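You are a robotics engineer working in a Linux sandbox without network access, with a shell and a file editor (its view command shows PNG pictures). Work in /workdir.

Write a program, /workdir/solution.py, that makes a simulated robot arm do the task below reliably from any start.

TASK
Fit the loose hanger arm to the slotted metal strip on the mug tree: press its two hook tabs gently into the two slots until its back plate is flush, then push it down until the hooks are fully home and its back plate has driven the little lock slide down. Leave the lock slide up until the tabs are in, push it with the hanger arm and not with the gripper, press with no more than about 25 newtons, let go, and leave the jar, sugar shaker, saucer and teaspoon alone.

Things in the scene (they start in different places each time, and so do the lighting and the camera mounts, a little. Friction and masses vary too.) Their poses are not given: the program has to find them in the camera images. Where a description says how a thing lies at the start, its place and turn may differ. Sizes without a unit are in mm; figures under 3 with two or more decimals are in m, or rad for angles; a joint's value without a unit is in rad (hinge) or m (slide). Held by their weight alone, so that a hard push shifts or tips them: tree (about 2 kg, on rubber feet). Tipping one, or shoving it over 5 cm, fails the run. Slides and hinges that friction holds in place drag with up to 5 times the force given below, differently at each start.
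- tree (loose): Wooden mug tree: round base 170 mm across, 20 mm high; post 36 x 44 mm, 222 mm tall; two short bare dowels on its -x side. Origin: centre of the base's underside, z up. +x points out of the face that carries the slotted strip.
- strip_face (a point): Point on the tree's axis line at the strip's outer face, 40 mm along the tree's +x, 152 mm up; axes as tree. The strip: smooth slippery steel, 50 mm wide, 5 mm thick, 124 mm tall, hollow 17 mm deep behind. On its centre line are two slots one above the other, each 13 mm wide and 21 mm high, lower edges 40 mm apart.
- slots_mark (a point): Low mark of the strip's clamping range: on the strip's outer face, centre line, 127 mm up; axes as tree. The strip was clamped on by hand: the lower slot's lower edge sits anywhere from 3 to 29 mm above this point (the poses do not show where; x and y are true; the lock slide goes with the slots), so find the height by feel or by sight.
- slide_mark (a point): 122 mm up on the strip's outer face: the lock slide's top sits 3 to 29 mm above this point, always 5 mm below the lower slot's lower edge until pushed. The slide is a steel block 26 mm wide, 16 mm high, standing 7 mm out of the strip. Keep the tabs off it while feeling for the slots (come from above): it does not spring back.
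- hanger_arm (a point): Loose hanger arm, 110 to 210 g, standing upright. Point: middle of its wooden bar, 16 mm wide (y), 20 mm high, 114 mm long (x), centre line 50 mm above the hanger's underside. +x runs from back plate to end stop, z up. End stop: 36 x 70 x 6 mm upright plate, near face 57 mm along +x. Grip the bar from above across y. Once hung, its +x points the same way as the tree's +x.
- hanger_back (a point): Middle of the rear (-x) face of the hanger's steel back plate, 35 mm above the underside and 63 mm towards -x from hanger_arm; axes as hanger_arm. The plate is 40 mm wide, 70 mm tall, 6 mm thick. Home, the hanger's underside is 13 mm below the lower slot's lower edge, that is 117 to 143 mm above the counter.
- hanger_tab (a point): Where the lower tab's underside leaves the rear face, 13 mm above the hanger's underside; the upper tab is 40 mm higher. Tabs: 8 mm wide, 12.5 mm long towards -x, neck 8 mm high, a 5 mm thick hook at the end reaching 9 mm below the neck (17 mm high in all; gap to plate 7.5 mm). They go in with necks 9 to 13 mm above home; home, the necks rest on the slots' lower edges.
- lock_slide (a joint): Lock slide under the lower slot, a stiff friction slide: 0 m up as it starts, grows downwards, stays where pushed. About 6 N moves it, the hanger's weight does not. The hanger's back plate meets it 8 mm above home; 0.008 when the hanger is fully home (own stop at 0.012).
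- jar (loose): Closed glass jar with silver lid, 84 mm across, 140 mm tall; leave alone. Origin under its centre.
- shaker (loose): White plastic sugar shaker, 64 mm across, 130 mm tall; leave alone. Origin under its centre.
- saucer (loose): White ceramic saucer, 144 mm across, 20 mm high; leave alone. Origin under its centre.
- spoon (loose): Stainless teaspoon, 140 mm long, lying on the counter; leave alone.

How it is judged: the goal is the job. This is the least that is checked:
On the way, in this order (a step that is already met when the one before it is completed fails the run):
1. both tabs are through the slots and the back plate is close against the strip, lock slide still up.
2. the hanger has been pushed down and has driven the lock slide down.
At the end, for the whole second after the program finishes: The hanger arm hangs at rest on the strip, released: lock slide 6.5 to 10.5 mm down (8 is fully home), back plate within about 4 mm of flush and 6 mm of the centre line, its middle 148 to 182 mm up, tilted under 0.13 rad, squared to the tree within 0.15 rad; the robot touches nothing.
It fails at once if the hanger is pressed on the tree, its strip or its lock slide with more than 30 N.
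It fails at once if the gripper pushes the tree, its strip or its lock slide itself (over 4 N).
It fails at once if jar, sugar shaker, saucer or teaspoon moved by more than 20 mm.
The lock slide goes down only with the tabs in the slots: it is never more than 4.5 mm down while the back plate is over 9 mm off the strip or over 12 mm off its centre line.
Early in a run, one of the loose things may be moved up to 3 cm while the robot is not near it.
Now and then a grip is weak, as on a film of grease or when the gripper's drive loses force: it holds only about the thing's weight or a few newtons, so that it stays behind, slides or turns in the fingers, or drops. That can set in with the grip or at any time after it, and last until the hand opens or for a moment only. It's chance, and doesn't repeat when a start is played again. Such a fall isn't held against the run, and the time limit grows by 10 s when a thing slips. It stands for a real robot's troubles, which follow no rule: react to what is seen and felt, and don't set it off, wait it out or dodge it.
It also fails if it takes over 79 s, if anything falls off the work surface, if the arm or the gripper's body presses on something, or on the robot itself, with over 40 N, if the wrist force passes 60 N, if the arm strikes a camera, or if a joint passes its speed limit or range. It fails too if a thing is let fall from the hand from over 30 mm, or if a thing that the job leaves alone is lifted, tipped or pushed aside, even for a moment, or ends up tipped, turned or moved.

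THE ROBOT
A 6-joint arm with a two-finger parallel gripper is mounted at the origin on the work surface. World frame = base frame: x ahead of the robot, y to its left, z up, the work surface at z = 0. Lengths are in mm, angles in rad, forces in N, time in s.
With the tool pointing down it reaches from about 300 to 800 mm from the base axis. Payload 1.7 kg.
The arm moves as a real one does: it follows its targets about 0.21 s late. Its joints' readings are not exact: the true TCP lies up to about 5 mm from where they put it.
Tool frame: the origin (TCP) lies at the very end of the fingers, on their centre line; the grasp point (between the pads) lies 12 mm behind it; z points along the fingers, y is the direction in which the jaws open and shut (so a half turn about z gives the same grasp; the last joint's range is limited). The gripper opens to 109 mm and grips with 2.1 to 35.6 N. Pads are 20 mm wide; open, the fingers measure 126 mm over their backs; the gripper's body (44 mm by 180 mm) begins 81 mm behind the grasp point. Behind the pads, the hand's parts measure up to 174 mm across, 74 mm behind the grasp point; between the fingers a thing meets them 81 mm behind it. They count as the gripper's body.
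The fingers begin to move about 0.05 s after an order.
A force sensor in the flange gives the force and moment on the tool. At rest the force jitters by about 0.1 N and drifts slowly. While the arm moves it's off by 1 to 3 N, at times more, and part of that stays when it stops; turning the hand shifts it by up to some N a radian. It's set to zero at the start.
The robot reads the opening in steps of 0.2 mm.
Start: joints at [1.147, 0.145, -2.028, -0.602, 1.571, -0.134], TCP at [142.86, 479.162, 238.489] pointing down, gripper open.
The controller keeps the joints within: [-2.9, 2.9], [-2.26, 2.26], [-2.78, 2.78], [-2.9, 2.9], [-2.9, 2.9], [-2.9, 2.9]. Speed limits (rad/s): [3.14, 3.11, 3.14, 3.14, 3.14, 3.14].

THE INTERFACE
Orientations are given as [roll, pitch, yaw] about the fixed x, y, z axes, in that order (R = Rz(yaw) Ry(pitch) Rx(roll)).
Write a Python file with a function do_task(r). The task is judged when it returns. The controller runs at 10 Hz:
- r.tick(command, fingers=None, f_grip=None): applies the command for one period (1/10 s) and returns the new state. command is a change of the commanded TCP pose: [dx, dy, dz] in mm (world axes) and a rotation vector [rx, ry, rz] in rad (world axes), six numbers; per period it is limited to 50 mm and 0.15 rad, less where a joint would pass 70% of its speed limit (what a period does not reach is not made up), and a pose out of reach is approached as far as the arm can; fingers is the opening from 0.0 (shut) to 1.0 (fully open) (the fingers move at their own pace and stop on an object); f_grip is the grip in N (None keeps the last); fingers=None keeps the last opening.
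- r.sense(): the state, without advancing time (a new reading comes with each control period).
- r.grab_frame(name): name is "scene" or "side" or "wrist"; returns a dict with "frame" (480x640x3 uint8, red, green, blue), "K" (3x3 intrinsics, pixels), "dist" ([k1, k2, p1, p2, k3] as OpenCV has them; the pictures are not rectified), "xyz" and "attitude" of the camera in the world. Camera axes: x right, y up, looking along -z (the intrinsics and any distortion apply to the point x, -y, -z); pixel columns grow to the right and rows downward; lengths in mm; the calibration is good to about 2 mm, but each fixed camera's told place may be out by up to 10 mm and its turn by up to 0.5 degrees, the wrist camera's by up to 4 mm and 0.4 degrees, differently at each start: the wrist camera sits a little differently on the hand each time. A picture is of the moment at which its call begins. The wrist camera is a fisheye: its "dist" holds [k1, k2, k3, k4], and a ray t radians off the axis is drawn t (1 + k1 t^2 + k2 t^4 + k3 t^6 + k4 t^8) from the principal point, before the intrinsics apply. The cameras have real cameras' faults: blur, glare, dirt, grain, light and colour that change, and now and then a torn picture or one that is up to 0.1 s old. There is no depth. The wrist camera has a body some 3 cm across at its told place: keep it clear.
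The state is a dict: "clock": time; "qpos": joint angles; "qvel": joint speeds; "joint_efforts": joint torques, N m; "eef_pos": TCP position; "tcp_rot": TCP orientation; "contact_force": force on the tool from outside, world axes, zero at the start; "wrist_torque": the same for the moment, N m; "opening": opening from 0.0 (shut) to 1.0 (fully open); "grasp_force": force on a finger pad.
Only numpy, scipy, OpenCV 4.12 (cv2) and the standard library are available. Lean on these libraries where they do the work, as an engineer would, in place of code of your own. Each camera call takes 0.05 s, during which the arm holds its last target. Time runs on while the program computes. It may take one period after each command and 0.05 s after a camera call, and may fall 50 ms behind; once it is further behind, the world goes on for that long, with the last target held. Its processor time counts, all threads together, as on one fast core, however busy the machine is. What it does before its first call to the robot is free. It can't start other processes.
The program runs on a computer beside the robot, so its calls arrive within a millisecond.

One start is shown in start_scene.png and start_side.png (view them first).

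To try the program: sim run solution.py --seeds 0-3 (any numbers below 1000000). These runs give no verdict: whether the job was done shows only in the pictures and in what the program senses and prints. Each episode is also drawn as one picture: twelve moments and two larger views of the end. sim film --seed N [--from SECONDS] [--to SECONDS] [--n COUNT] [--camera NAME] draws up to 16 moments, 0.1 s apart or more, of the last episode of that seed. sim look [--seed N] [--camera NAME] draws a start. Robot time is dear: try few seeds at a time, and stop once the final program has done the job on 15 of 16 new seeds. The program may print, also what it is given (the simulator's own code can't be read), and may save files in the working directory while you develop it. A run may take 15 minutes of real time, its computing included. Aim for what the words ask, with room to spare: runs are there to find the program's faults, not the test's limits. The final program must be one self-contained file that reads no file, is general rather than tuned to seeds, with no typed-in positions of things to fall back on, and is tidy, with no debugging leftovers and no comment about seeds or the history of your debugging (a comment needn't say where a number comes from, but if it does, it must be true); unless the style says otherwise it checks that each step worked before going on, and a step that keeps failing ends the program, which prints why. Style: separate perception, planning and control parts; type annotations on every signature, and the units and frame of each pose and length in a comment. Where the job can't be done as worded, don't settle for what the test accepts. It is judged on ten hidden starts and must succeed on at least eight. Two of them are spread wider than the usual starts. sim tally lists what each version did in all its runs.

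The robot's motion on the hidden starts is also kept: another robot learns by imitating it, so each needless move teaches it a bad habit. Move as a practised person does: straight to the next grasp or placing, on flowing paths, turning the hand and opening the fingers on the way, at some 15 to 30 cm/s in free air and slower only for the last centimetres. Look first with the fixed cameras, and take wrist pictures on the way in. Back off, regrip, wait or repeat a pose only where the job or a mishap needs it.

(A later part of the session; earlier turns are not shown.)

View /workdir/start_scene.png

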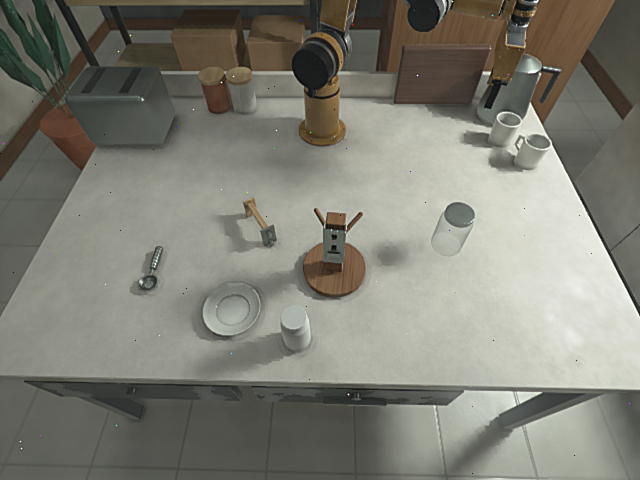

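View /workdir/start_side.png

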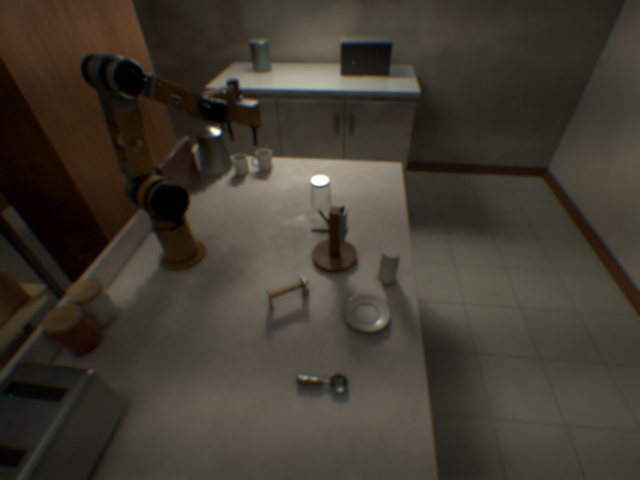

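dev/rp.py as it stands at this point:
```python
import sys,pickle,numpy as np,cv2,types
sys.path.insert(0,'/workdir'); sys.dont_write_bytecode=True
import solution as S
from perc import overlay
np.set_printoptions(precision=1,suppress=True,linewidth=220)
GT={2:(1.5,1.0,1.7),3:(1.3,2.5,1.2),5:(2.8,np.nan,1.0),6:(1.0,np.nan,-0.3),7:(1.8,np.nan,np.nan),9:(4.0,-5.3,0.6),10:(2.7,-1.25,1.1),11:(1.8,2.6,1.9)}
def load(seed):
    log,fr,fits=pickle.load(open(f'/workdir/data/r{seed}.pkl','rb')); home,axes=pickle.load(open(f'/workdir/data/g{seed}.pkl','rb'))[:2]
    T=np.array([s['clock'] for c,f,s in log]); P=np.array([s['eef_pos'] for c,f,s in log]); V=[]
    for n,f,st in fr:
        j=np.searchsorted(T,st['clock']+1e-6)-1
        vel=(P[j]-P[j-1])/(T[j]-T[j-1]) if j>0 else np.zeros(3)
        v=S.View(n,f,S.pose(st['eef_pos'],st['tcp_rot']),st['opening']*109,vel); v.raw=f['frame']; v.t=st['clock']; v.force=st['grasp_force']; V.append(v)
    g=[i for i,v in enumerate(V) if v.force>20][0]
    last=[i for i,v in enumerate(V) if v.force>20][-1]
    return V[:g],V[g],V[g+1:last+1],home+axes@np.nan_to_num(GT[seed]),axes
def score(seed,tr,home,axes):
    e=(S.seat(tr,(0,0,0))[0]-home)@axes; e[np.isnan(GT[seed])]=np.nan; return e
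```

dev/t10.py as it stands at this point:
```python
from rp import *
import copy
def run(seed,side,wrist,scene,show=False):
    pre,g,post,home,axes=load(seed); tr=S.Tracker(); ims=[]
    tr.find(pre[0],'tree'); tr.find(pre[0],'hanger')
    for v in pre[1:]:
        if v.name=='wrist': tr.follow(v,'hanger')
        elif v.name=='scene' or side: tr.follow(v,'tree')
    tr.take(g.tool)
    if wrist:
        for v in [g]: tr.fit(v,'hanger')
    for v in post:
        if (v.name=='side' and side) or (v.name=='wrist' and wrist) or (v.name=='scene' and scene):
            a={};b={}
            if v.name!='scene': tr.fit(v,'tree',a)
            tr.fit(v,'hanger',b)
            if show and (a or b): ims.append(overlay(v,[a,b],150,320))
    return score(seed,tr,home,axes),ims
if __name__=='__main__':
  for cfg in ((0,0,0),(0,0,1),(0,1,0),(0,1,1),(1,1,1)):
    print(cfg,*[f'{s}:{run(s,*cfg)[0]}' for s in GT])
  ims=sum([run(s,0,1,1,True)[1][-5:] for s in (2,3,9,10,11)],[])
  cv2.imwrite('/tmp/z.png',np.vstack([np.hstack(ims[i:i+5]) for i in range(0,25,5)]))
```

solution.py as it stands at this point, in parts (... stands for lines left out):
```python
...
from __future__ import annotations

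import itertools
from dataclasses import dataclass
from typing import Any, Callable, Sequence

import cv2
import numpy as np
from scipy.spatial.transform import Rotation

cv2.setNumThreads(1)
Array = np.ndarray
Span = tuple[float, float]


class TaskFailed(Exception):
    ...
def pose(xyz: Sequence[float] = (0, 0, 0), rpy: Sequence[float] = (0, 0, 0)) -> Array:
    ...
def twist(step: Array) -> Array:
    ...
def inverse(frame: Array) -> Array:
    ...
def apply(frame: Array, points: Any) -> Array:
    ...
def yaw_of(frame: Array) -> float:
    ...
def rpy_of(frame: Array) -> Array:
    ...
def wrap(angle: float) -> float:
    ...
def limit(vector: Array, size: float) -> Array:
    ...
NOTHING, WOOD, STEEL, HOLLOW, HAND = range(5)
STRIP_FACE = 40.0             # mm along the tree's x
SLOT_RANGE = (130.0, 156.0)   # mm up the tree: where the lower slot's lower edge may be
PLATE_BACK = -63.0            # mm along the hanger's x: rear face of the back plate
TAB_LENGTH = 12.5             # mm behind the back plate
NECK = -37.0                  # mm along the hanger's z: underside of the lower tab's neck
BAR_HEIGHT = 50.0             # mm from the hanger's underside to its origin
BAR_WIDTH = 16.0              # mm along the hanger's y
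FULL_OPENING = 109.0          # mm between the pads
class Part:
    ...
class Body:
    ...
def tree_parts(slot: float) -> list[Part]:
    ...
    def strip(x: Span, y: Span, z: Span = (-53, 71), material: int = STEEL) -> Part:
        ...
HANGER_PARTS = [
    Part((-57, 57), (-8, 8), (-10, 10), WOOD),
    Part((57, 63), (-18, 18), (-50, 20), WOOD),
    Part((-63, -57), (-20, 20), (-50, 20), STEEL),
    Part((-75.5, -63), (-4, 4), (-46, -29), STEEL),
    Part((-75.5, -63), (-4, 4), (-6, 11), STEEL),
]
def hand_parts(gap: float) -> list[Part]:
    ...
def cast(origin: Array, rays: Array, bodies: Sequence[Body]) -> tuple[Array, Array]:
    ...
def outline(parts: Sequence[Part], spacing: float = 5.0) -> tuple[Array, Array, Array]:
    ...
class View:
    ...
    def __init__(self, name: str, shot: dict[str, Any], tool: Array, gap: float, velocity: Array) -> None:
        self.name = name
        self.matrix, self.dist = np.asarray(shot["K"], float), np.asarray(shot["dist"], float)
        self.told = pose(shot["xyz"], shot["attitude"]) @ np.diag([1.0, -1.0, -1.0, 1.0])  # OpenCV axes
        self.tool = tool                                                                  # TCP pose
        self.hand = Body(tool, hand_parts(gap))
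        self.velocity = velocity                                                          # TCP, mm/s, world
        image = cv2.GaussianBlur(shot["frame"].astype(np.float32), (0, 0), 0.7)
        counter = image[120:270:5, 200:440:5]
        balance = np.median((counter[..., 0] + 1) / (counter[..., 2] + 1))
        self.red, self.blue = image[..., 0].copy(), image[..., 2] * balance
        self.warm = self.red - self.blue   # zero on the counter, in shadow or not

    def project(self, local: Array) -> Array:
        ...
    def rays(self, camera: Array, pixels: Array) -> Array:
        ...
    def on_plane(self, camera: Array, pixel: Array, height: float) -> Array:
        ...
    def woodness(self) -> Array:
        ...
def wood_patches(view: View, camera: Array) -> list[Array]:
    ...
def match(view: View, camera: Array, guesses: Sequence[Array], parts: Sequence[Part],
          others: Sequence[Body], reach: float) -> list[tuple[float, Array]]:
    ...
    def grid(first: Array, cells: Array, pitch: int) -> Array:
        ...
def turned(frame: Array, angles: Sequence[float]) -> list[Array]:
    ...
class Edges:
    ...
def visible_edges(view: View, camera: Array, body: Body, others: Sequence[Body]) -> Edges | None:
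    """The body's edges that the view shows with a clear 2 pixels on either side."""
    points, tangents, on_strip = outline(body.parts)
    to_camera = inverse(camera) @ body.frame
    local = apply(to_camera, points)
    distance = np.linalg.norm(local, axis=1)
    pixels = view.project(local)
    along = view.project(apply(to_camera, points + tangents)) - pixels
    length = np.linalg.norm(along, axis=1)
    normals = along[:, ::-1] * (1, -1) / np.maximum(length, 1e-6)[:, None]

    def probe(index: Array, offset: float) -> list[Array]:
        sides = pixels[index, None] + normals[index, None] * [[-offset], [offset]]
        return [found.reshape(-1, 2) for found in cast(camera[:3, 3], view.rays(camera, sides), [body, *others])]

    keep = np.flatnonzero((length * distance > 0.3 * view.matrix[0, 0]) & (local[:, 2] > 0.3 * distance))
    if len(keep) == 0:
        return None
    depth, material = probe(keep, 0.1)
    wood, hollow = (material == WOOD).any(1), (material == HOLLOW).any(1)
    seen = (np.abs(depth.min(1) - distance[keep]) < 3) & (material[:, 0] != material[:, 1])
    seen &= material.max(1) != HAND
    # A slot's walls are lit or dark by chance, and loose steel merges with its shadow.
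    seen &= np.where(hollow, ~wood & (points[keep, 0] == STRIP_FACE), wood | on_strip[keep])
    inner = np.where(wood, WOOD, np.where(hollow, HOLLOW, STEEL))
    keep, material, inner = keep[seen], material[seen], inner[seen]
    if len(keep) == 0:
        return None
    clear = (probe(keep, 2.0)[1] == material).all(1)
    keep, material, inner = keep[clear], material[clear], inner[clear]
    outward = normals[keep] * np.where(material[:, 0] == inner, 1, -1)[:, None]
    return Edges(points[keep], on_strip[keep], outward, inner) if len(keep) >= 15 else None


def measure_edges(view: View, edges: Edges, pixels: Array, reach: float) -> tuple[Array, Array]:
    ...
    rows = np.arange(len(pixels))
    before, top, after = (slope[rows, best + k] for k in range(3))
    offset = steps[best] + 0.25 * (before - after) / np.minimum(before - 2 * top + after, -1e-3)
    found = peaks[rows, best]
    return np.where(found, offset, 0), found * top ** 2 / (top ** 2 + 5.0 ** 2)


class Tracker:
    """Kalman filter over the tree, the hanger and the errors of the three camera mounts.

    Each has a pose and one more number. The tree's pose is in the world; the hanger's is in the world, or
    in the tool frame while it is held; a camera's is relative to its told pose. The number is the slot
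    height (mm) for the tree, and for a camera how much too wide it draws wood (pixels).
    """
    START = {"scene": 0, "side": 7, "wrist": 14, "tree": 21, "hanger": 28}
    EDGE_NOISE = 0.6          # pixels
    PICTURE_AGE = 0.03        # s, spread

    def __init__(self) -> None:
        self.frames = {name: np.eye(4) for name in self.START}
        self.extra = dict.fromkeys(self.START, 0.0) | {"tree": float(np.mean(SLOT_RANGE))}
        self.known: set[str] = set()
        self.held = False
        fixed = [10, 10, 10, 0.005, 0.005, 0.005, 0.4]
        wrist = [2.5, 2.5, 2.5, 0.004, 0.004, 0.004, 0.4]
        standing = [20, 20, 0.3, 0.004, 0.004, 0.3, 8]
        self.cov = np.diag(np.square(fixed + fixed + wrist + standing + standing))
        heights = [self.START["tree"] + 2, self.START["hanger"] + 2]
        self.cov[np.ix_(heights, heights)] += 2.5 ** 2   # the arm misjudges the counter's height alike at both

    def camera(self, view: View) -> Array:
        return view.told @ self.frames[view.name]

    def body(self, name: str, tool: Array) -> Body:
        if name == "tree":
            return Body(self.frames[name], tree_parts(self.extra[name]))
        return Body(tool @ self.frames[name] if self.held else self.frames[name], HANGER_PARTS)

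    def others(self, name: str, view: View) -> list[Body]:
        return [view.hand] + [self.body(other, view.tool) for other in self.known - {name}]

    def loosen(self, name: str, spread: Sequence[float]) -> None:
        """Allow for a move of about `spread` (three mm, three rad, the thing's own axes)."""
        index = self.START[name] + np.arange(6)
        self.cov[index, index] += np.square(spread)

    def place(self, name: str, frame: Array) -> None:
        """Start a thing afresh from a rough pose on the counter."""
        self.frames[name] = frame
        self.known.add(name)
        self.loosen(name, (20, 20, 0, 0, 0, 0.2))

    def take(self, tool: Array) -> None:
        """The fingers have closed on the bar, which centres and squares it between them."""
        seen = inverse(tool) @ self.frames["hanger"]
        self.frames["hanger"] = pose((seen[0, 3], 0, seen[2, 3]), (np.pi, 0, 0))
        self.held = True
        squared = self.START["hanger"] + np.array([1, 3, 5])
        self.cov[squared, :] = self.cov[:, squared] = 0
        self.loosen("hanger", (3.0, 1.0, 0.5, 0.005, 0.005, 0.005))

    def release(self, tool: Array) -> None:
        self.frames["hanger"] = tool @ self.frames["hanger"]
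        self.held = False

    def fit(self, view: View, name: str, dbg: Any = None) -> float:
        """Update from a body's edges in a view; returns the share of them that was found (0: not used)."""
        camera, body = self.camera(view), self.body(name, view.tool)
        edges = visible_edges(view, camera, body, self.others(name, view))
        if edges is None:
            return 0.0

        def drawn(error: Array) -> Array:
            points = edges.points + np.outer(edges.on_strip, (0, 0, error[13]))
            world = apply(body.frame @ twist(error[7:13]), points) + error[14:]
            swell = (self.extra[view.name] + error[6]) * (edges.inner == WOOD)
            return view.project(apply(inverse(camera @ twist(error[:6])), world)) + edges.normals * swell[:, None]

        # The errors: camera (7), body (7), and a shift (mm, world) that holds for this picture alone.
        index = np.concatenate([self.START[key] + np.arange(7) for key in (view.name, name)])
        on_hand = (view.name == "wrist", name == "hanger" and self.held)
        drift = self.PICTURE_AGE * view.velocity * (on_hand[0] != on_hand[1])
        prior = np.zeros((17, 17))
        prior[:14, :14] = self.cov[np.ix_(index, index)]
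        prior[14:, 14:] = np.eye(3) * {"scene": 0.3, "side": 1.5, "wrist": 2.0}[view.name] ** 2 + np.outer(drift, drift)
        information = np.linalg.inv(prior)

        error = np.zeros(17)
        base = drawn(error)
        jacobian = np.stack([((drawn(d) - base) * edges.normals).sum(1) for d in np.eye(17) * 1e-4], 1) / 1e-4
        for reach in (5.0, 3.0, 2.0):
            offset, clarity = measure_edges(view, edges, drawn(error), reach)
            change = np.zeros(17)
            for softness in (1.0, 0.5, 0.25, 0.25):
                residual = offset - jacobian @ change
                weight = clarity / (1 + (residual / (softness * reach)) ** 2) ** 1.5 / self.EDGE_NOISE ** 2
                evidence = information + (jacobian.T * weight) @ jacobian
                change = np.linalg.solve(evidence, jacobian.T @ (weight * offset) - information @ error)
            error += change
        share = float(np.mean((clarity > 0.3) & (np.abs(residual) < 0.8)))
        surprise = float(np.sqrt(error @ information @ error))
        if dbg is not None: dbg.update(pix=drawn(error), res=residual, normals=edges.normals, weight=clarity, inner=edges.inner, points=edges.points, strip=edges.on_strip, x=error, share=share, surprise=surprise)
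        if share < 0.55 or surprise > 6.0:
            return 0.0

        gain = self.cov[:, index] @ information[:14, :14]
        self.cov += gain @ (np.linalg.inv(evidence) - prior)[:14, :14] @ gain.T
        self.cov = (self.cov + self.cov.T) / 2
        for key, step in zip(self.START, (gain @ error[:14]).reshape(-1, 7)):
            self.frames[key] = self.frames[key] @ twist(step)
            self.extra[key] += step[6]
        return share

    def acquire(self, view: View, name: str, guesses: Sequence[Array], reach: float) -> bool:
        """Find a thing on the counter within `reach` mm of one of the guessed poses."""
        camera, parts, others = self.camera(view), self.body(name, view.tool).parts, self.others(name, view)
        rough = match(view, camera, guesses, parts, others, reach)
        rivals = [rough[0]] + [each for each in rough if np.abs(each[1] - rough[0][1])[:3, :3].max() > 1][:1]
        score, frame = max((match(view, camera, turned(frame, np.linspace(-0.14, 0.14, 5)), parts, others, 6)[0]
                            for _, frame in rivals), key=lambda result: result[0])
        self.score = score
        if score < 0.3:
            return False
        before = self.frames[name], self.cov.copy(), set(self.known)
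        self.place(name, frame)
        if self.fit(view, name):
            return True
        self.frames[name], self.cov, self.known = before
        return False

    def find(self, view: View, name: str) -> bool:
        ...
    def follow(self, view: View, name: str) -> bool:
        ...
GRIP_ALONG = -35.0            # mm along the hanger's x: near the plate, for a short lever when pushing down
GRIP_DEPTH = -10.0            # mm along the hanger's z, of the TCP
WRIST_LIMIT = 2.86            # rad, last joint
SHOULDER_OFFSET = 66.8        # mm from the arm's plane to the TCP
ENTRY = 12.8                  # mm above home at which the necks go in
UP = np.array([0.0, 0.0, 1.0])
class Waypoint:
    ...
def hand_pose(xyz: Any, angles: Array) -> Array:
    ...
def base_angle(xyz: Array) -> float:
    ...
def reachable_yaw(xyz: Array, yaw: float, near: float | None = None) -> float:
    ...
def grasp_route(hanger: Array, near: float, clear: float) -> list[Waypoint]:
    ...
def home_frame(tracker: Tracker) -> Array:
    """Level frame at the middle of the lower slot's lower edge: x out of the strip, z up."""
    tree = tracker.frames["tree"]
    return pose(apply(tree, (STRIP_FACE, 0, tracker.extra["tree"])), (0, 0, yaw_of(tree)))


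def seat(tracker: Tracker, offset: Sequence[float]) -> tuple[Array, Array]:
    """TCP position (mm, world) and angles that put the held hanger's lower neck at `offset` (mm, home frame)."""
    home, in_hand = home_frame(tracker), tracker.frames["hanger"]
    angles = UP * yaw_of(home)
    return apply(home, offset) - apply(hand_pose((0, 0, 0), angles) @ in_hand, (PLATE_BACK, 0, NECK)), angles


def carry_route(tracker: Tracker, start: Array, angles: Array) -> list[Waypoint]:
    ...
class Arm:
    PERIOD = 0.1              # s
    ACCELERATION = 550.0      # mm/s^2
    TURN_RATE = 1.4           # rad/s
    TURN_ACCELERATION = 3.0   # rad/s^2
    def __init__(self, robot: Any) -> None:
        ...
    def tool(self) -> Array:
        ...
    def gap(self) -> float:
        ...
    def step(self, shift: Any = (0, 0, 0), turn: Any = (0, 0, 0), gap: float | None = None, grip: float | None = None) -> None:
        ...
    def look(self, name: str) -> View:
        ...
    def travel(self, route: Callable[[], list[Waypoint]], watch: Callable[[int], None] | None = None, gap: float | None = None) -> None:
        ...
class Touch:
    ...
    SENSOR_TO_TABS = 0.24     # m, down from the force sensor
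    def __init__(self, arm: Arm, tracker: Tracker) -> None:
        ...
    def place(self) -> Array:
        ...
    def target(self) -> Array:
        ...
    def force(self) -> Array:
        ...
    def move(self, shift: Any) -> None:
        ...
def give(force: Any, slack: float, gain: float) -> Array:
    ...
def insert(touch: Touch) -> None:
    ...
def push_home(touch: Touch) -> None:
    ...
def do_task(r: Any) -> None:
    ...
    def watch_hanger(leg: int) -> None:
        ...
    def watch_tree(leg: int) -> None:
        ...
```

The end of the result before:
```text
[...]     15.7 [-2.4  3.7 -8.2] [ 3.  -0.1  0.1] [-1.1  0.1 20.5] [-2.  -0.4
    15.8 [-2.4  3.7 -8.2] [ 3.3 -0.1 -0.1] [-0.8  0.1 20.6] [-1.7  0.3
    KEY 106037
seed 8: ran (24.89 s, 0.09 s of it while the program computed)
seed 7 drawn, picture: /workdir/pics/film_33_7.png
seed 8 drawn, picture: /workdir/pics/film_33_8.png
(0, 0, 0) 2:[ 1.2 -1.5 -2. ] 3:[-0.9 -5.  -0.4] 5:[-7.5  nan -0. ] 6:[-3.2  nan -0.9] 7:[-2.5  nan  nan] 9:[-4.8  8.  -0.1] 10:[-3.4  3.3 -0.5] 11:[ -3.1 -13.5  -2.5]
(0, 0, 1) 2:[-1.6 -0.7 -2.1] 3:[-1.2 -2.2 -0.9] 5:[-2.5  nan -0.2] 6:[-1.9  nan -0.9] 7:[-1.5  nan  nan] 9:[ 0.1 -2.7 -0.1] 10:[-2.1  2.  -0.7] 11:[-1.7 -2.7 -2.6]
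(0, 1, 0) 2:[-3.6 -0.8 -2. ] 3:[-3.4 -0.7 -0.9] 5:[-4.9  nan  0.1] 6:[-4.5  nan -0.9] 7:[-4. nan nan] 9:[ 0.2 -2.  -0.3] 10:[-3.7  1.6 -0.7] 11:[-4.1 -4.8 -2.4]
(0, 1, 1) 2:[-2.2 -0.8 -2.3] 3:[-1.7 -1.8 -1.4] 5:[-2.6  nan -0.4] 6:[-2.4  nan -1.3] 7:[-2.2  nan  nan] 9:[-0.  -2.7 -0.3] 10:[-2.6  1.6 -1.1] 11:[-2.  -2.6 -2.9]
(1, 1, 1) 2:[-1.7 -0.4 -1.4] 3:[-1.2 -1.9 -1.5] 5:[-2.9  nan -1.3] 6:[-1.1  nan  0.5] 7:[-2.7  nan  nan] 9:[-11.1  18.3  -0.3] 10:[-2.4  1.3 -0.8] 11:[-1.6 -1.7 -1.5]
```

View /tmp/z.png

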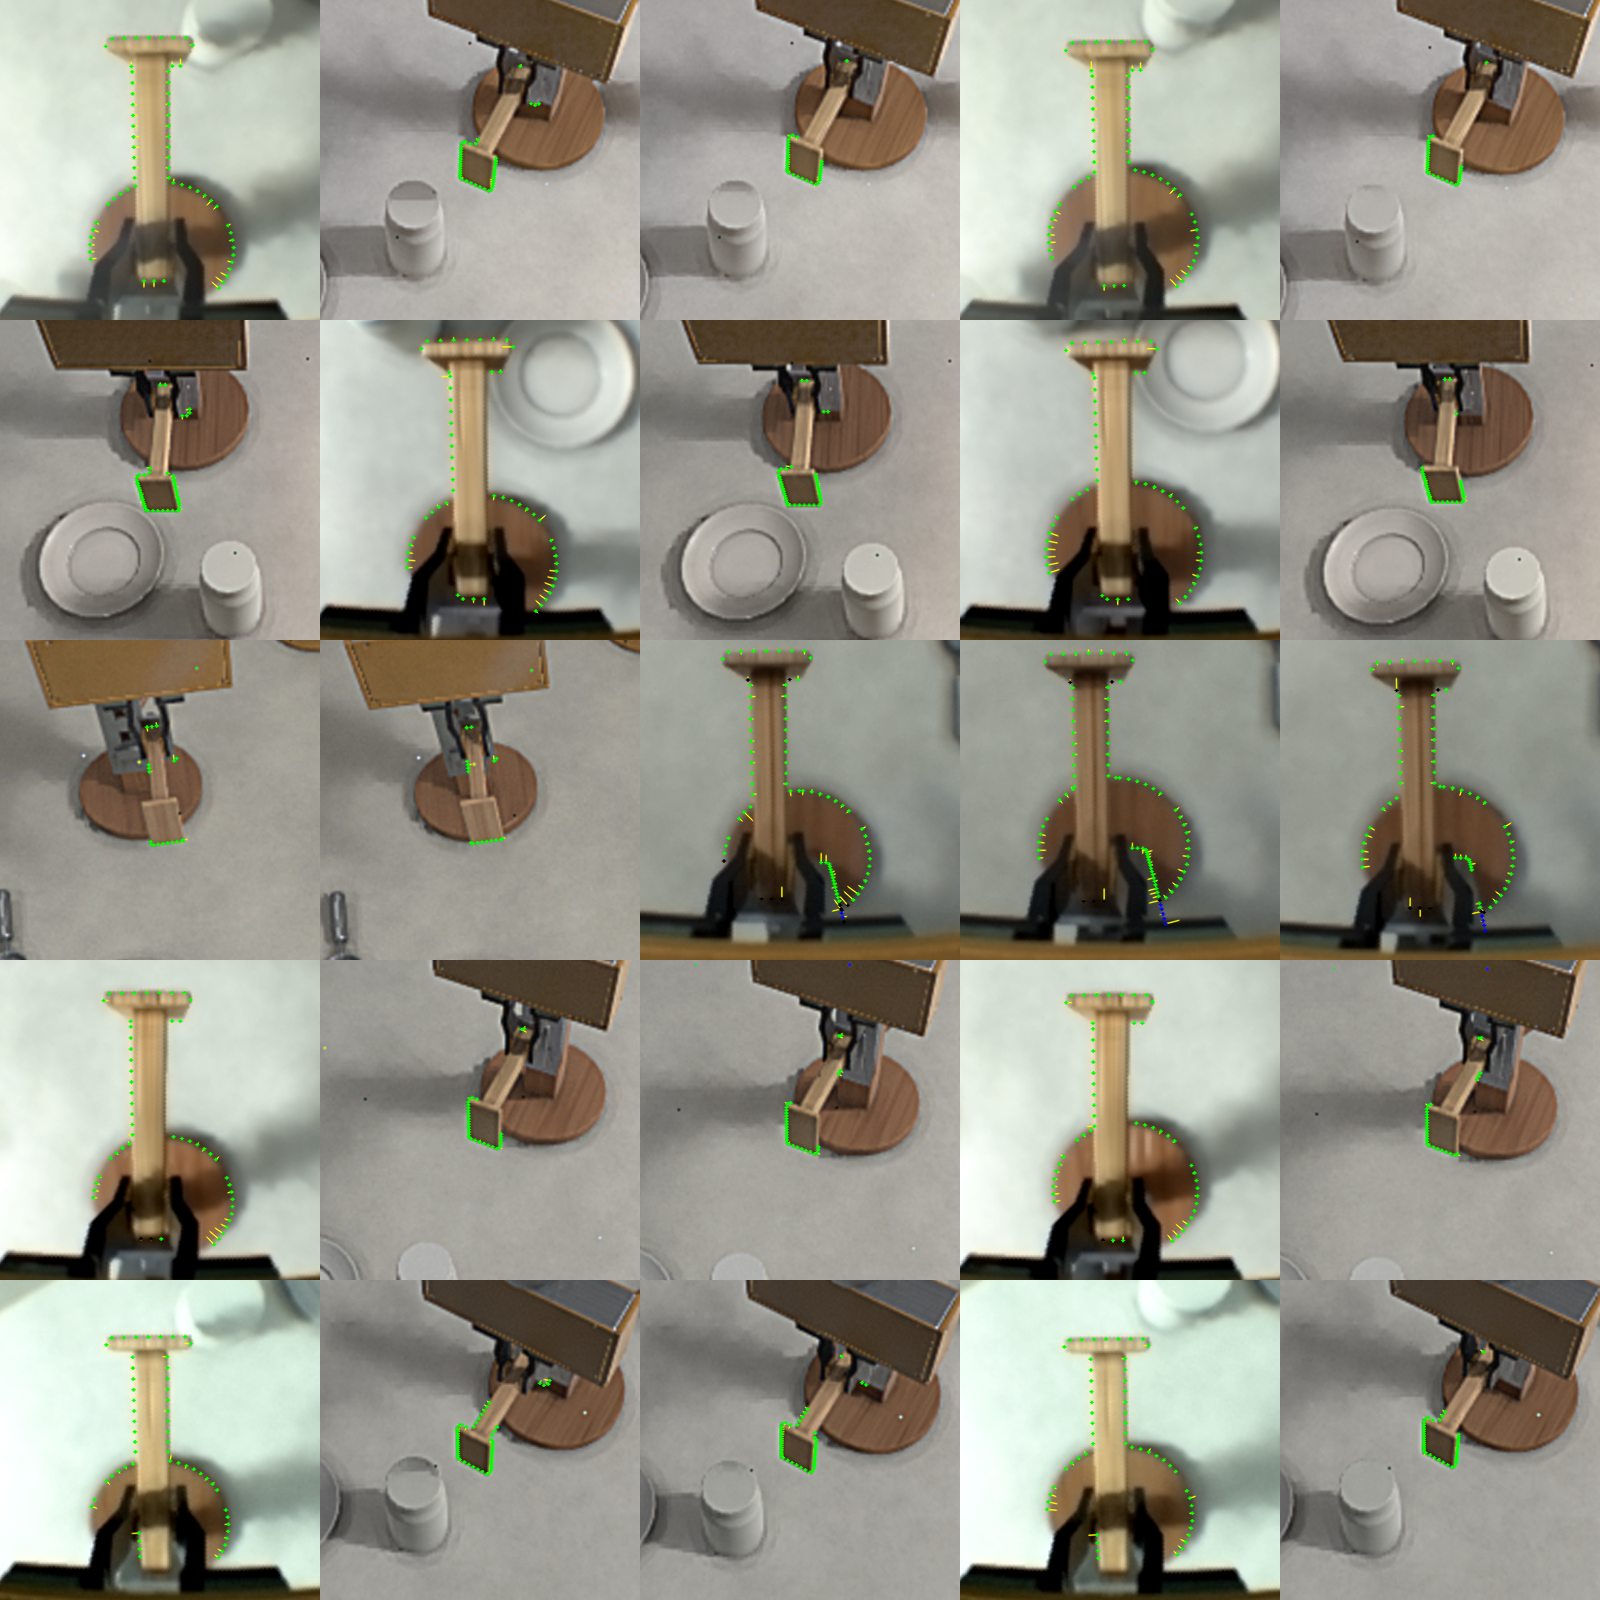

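```bash
cd /workdir; python3 - <<'E'
s=open('solution.py').read()
a=s.index('class Tracker:'); b=s.index('    def acquire(')
s=s[:a]+'''class Tracker:
    """Kalman filter over the poses of the things and the errors of the cameras and the arm.

    The tree's pose is in the world; the hanger's is in the world, or in the tool frame while it is held.
    A camera's pose is relative to its told pose. The arm's is the true TCP relative to the told one, in
    world axes. The errors are twists (mm, rad) in each pose's own axes, then the slot height's (mm).
    """
    SPREAD = {"scene": (8, 8, 8, 0.006, 0.006, 0.006), "side": (20, 20, 20, 0.01, 0.01, 0.01),
              "wrist": (3, 3, 3, 0.004, 0.004, 0.004), "arm": (3, 3, 2.5, 0.003, 0.003, 0.003),
              "tree": (0, 0, 0.2, 0.001, 0.001, 0), "hanger": (0, 0, 0.2, 0.001, 0.001, 0)}
    INDEX = {name: np.arange(6) + 6 * place for place, name in enumerate(SPREAD)}
    SLOT = 36
    EDGE_NOISE = {"scene": 0.6, "side": 2.0, "wrist": 1.5}   # pixels
    JITTER = 0.4
    PICTURE_AGE = 0.03        # s, spread
    ARM_DRIFT = (8.0, 8.0, 0.5, 0.002, 0.002, 0.003)
    TAKE = (3.0, 0.2, 0.3, 0.002, 0.004, 0.002)

    def __init__(self) -> None:
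        self.frames = {name: np.eye(4) for name in self.SPREAD}
        self.slot = float(np.mean(SLOT_RANGE))
        self.cov = np.diag(np.square([*itertools.chain(*self.SPREAD.values()), 8.0]))
        self.known: set[str] = set()
        self.held = False

    def true_tool(self, tool: Array, error: Array = np.zeros(6)) -> Array:
        """Where the TCP is when the joints put it at `tool`."""
        return pose(tool[:3, 3]) @ self.frames["arm"] @ twist(error) @ pose(-tool[:3, 3]) @ tool

    def camera(self, view: View) -> Array:
        mount = view.told @ self.frames[view.name]
        return self.true_tool(view.tool) @ inverse(view.tool) @ mount if view.name == "wrist" else mount

    def body(self, name: str, tool: Array) -> Body:
        if name == "tree":
            return Body(self.frames[name], tree_parts(self.slot))
        return Body(self.true_tool(tool) @ self.frames[name] if self.held else self.frames[name], HANGER_PARTS)

    def others(self, name: str, view: View) -> list[Body]:
        hand = Body(self.true_tool(view.tool), hand_parts(view.gap))
        return [hand] + [self.body(other, view.tool) for other in self.known - {name}]

    def loosen(self, name: str, spread: Sequence[float]) -> None:
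        """Allow for a move of about `spread` (three mm, three rad, in the pose's own axes)."""
        self.cov[self.INDEX[name], self.INDEX[name]] += np.square(spread)

    def place(self, name: str, frame: Array) -> None:
        """Start a thing afresh from a rough pose on the counter."""
        self.frames[name] = frame
        self.known.add(name)
        self.loosen(name, (20, 20, 0, 0, 0, 0.2))

    def take(self, tool: Array) -> None:
        """The fingers have closed on the bar, which centres and squares it between them."""
        seen = inverse(self.true_tool(tool)) @ self.frames["hanger"]
        self.frames["hanger"] = pose((seen[0, 3], 0, seen[2, 3]), (np.pi, 0, 0))
        self.held = True
        hanger, arm = self.INDEX["hanger"], self.INDEX["arm"]
        change = np.eye(len(self.cov))
        change[np.ix_(hanger[:3], arm[:3])] = -(tool @ self.frames["hanger"])[:3, :3].T
        change[hanger[[1, 3, 5]]] = 0
        self.cov = change @ self.cov @ change.T
        self.loosen("hanger", self.TAKE)

    def fit(self, view: View, name: str, dbg: Any = None) -> float:
        """Update from a body's edges in a view; returns the share of them that was found (0: not used)."""
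        camera, body = self.camera(view), self.body(name, view.tool)
        edges = visible_edges(view, camera, body, self.others(name, view))
        if edges is None:
            return 0.0
        # The arm's error shows when just one of the camera and the body rides on the hand.
        riding = int(name == "hanger" and self.held) - int(view.name == "wrist")
        pivot = view.tool[:3, 3]

        def drawn(error: Array) -> Array:
            mount, moved, arm, (slot,), shift, (swell,) = np.split(error, (6, 12, 18, 19, 22))
            world = apply(body.frame @ twist(moved), edges.points + np.outer(edges.on_strip, (0, 0, slot)))
            world = apply(twist(riding * arm), world - pivot) + pivot + shift
            pixels = view.project(apply(inverse(camera @ twist(mount)), world))
            return pixels + edges.normals * swell * (edges.inner == WOOD)[:, None]

        # The last four errors hold for this picture alone: a shift (mm, world) and how wide wood is drawn (pixels).
        index = np.r_[self.INDEX[view.name], self.INDEX[name], self.INDEX["arm"], self.SLOT]
        drift = self.PICTURE_AGE * view.velocity * riding
        prior = block_diag(self.cov[np.ix_(index, index)], self.JITTER ** 2 * np.eye(3) + np.outer(drift, drift), 1.0)
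        information = np.linalg.inv(prior)

        error = np.zeros(len(prior))
        base = drawn(error)
        jacobian = np.stack([((drawn(1e-4 * unit) - base) * edges.normals).sum(1) for unit in np.eye(len(prior))], 1) / 1e-4
        for reach in (5.0, 3.0, 2.0):
            offset, clarity = measure_edges(view, edges, drawn(error), reach)
            change = np.zeros(len(prior))
            for softness in (1.0, 0.5, 0.25, 0.25):
                residual = offset - jacobian @ change
                weight = clarity / (1 + (residual / (softness * reach)) ** 2) ** 1.5 / self.EDGE_NOISE[view.name] ** 2
                evidence = information + (jacobian.T * weight) @ jacobian
                change = np.linalg.solve(evidence, jacobian.T @ (weight * offset) - information @ error)
            error += change
        share = float(np.mean((clarity > 0.3) & (np.abs(residual) < 1.0)))
        surprise = float(np.sqrt(error @ information @ error))
        if dbg is not None: dbg.update(pix=drawn(error), res=residual, normals=edges.normals, weight=clarity, inner=edges.inner, points=edges.points, strip=edges.on_strip, x=error, share=share, surprise=surprise)
        if share < 0.55 or surprise > 6.0:
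            return 0.0

        shared = slice(len(index))
        gain = self.cov[:, index] @ information[shared, shared]
        self.cov += gain @ (np.linalg.inv(evidence) - prior)[shared, shared] @ gain.T
        self.cov = (self.cov + self.cov.T) / 2
        update = gain @ error[shared]
        self.frames = {key: frame @ twist(update[self.INDEX[key]]) for key, frame in self.frames.items()}
        self.slot += update[self.SLOT]
        return share

'''+s[b:]
s=s.replace("from scipy.spatial","from scipy.linalg import block_diag\nfrom scipy.spatial")
s=s.replace('''        self.hand = Body(tool, hand_parts(gap))
''','''        self.gap = gap
''')
s=s.replace("(np.abs(depth.min(1) - distance[keep]) < 3)","(depth.max(1) > distance[keep] - 3)")
s=s.replace('tracker.extra["tree"]','tracker.slot')
s=s.replace('''    angles = UP * yaw_of(home)
    return apply(home, offset) - apply(hand_pose((0, 0, 0), angles) @ in_hand, (PLATE_BACK, 0, NECK)), angles''','''    angles = UP * yaw_of(home)
    hanger = tracker.true_tool(hand_pose((0, 0, 0), angles)) @ in_hand
    return apply(home, offset) - apply(hanger, (PLATE_BACK, 0, NECK)), angles''')
open('solution.py','w').write(s)
E
cd dev; cat > t10.py <<'E'
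from rp import *
import copy
D={s:load(s) for s in GT}
def run(seed,wrist,scene,show=False,verbose=False):
    pre,g,post,home,axes=D[seed]; tr=S.Tracker(); ims=[]
    tr.find(pre[0],'tree'); tr.find(pre[0],'hanger')
    for v in pre[1:]:
        if v.name=='wrist': tr.follow(v,'hanger')
        elif v.name=='scene': tr.follow(v,'tree')
    tr.take(g.tool)
    if wrist: tr.fit(g,'hanger')
    tr.loosen('arm',tr.ARM_DRIFT)
    if wrist:
        v=[v for v in post if v.name=='wrist'][0]; post=[v]+[w for w in post if w is not v]
    for v in post:
        if (v.name=='wrist' and wrist) or (v.name=='scene' and scene):
            a={};b={}
            if v.name!='scene': tr.fit(v,'tree',a)
            tr.fit(v,'hanger',b)
            if verbose: print(v.name,[(len(d['res']),round(d['share'],2),round(d['surprise'],1),d['x'][-1].round(2)) for d in (a,b) if d],score(seed,tr,home,axes),'arm',tr.frames['arm'][:3,3],'cam',tr.frames['wrist'][:3,3],np.degrees(S.rpy_of(tr.frames['wrist'])),'sc',tr.frames['scene'][:3,3])
            if show and (a or b): ims.append(overlay(v,[a,b],150,320))
    return score(seed,tr,home,axes),ims
def table():
  for cfg in ((0,0),(0,1),(1,0),(1,1)):
    print(cfg,*[f'{s}:{run(s,*cfg)[0]}' for s in GT])
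if __name__=='__main__':
  table()
  for s in (3,9,11): run(s,1,1,verbose=True); print()
E
python3 t10.py
```

```text
(0, 0) 2:[ 0.7 -1.3 -1. ] 3:[-3.2 -4.8 -0.3] 5:[-8.5  nan  0.3] 6:[-2.1  nan -0.6] 7:[-3.9  nan  nan] 9:[-17.2  -3.6   0.3] 10:[-2.4  3.3 -0.1] 11:[-23.5 -17.9  -1.6]
(0, 1) 2:[-1.6 -0.4 -1.2] 3:[-1.3 -1.8 -0.4] 5:[-2.5  nan  0.3] 6:[-2.1  nan -0.6] 7:[-2. nan nan] 9:[ 0.2 -2.4  0.4] 10:[-2.1  2.  -0.1] 11:[-23.5 -17.9  -1.6]
(1, 0) 2:[-0.9 -1.3 -1.1] 3:[-3.9  0.4 -0.3] 5:[-1.7  nan  0.3] 6:[-2.9  nan -0.6] 7:[-6.1  nan  nan] 9:[ 0.3 -2.5  0.3] 10:[-1.3  1.7 -0.1] 11:[-24.1  -6.7  -1.6]
(1, 1) 2:[-1.7 -0.5 -1.2] 3:[-1.6 -1.2 -0.6] 5:[-2.5  nan  0.3] 6:[-2.2  nan -0.7] 7:[-2.6  nan  nan] 9:[ 0.4 -2.5  0.4] 10:[-2.   1.9 -0.1] 11:[-2.  -2.7 -1.7]
wrist [(24, 0.75, 0.6, np.float64(-0.17)), (55, 0.87, 1.0, np.float64(-0.42))] [-3.9  0.3 -0.3] arm [-0.4 -4.   0.2] cam [ 0.2 -1.7 -0.7] [0.  0.1 0.1] sc [  2.2   2.1 -15.1]
scene [(52, 1.0, 0.9, np.float64(-0.35))] [-3.6 -1.3 -0.3] arm [-0.8 -2.4  0.2] cam [ 0.2 -1.7 -0.7] [0.1 0.1 0.1] sc [  1.2   1.7 -14.8]
scene [(52, 1.0, 1.0, np.float64(-0.23))] [-2.  -2.5 -0.4] arm [-2.3 -1.3  0.1] cam [ 0.2 -1.6 -0.5] [0.1 0.1 0.1] sc [  1.1   1.3 -14.6]
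scene [(51, 1.0, 0.8, np.float64(-0.29))] [-1.7 -2.3 -0.5] arm [-2.8 -1.4  0.1] cam [ 0.2 -1.6 -0.4] [0.1 0.1 0.1] sc [  0.8   0.8 -14.4]
scene [(48, 1.0, 1.1, np.float64(-0.28))] [-1.7 -1.4 -0.5] arm [-4.2 -1.9  0.1] cam [ 0.2 -2.6 -0.7] [0.1 0.1 0.1] sc [  1.3   0.1 -13.9]
wrist [(31, 0.94, 0.8, np.float64(-0.64)), (49, 0.9, 0.7, np.float64(-0.43))] [-1.8 -1.2 -0.5] arm [-4.5 -1.9  0.3] cam [ 0.3 -2.5 -0.9] [0.1 0.1 0.1] sc [  1.1   0.2 -13.9]
scene [(42, 1.0, 0.7, np.float64(-0.25))] [-1.6 -1.2 -0.5] arm [-4.7 -1.9  0.3] cam [ 0.3 -2.6 -0.9] [0.1 0.1 0.1] sc [  1.2  -0.2 -13.7]
wrist [(34, 0.97, 0.9, np.float64(-0.86)), (36, 0.86, 0.6, np.float64(-0.45))] [-1.6 -1.1 -0.6] arm [-4.7 -1.9  0.6] cam [ 0.3 -2.5 -1.3] [0.1 0.1 0.1] sc [  1.2  -0.1 -13.7]
scene [(34, 1.0, 0.4, np.float64(-0.23))] [-1.6 -1.2 -0.6] arm [-4.6 -1.8  0.6] cam [ 0.3 -2.5 -1.2] [0.1 0.1 0.1] sc [  1.2  -0.1 -13.6]

wrist [(35, 0.94, 1.6, np.float64(-0.32)), (55, 0.89, 0.7, np.float64(-0.66))] [ 0.8 -2.9  0.4] arm [-9.3 -2.9  0.3] cam [-0.6  1.1 -0.1] [-0. -0. -0.] sc [ 2.8  4.2 -9.4]
scene [(75, 1.0, 0.9, np.float64(-0.22))] [-0.4 -2.9  0.5] arm [-8.4 -2.3  0.5] cam [-0.6  0.9 -0.5] [-0.1 -0.  -0. ] sc [ 2.2  3.1 -9.5]
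scene [(48, 1.0, 0.5, np.float64(-0.18))] [-0.2 -3.1  0.5] arm [-8.6 -2.2  0.4] cam [-0.6  0.8 -0.5] [-0. -0. -0.] sc [ 2.2  3.1 -9.5]
scene [(23, 1.0, 0.6, np.float64(-0.1))] [ 0.3 -2.8  0.5] arm [-8.7 -2.6  0.4] cam [-0.6  0.7 -0.4] [-0. -0. -0.] sc [ 2.5  3.1 -9.7]
scene [(21, 1.0, 0.4, np.float64(-0.18))] [ 0.5 -2.6  0.5] arm [-8.8 -2.7  0.3] cam [-0.6  0.7 -0.4] [-0. -0. -0.] sc [ 2.5  3.  -9.9]
wrist [(49, 0.88, 0.5, np.float64(-0.38)), (48, 0.9, 0.6, np.float64(-0.62))] [ 0.4 -2.4  0.5] arm [-8.9 -2.7  0.5] cam [-0.6  0.8 -0.6] [-0. -0. -0.] sc [ 2.4  3.1 -9.9]
scene [] [ 0.4 -2.4  0.5] arm [-8.9 -2.7  0.5] cam [-0.6  0.8 -0.6] [-0. -0. -0.] sc [ 2.4  3.1 -9.9]
scene [(19, 1.0, 0.2, np.float64(-0.03))] [ 0.4 -2.5  0.4] arm [-8.9 -2.7  0.5] cam [-0.6  0.8 -0.6] [-0. -0. -0.] sc [ 2.4  3.1 -9.9]
wrist [(53, 0.83, 0.4, np.float64(-0.23)), (43, 0.86, 0.6, np.float64(-0.54))] [ 0.4 -2.5  0.4] arm [-8.9 -2.7  0.6] cam [-0.5  0.8 -0.7] [-0. -0. -0.] sc [ 2.5  3.1 -9.9]
wrist [(37, 0.92, 0.6, np.float64(-0.58)), (42, 0.86, 0.7, np.float64(-0.65))] [ 0.3 -2.6  0.4] arm [-9.  -2.8  0.7] cam [-0.5  0.9 -0.9] [-0. -0. -0.] sc [ 2.5  3.2 -9.9]
scene [(18, 1.0, 0.1, np.float64(-0.02))] [ 0.4 -2.5  0.4] arm [-8.9 -2.7  0.7] cam [-0.5  0.9 -0.9] [-0. -0. -0.] sc [ 2.4  3.2 -9.9]

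wrist [(28, 0.68, 0.9, np.float64(-0.19)), (44, 0.52, 1.2, np.float64(-0.76))] [-22.5 -11.5  -1.6] arm [-3.2 -3.6  0.1] cam [ 2.3 -0.6 -0.2] [ 0.   0.1 -0. ] sc [ -3.5  -3.5 -13.4]
scene [(72, 0.94, 3.2, np.float64(-0.46))] [-4.1 -7.3 -1.7] arm [-8.  -5.3 -0.3] cam [ 0.4 -1.9 -0. ] [ 0.1  0.  -0. ] sc [ -4.7   0.4 -15.9]
scene [(71, 0.96, 1.7, np.float64(-0.55))] [-3.1 -4.3 -1.8] arm [-8.  -8.8 -0.2] cam [ 0.  -1.8 -0.1] [ 0.1 -0.   0. ] sc [ -5.7   1.  -16. ]
scene [(69, 1.0, 1.2, np.float64(-0.43))] [-2.7 -3.7 -1.8] arm [-7.7 -9.4 -0.2] cam [-0.1 -1.9 -0.1] [ 0.1 -0.   0. ] sc [ -6.8   1.2 -16.3]
scene [(61, 1.0, 0.8, np.float64(-0.38))] [-2.6 -2.9 -1.8] arm [ -7.6 -10.4  -0.2] cam [-0.2 -1.9 -0.1] [ 0.1 -0.   0. ] sc [ -7.1   1.2 -16.5]
wrist [(32, 1.0, 1.6, np.float64(-1.31)), (49, 0.67, 0.8, np.float64(-0.77))] [-2.6 -2.9 -1.8] arm [ -5.4 -11.    0.2] cam [ 0.1 -2.6 -0.9] [ 0.1 -0.   0. ] sc [ -6.8   1.6 -16.8]
scene [(55, 1.0, 0.5, np.float64(-0.37))] [-2.6 -2.6 -1.9] arm [ -5.3 -11.3   0.2] cam [ 0.1 -2.6 -0.8] [ 0.1 -0.   0. ] sc [ -7.    1.6 -16.8]
scene [(49, 1.0, 0.7, np.float64(-0.46))] [-2.5 -2.7 -1.9] arm [ -5.3 -11.3   0.2] cam [ 0.1 -2.6 -0.8] [ 0.1 -0.   0. ] sc [ -7.1   1.6 -16.7]
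wrist [(33, 0.91, 1.4, np.float64(-1.27)), (46, 0.93, 2.2, np.float64(-0.58))] [-2.  -2.7 -1.7] arm [ -0.4 -12.6   2.3] cam [ 0.3 -3.7 -4.2] [-0. -0.  0.] sc [ -6.7   2.1 -17.1]
scene [(42, 1.0, 0.6, np.float64(-0.42))] [-2.  -2.7 -1.7] arm [ -0.4 -12.6   2.3] cam [ 0.3 -3.7 -4.2] [-0. -0.  0.] sc [ -6.7   2.1 -17. ]
```

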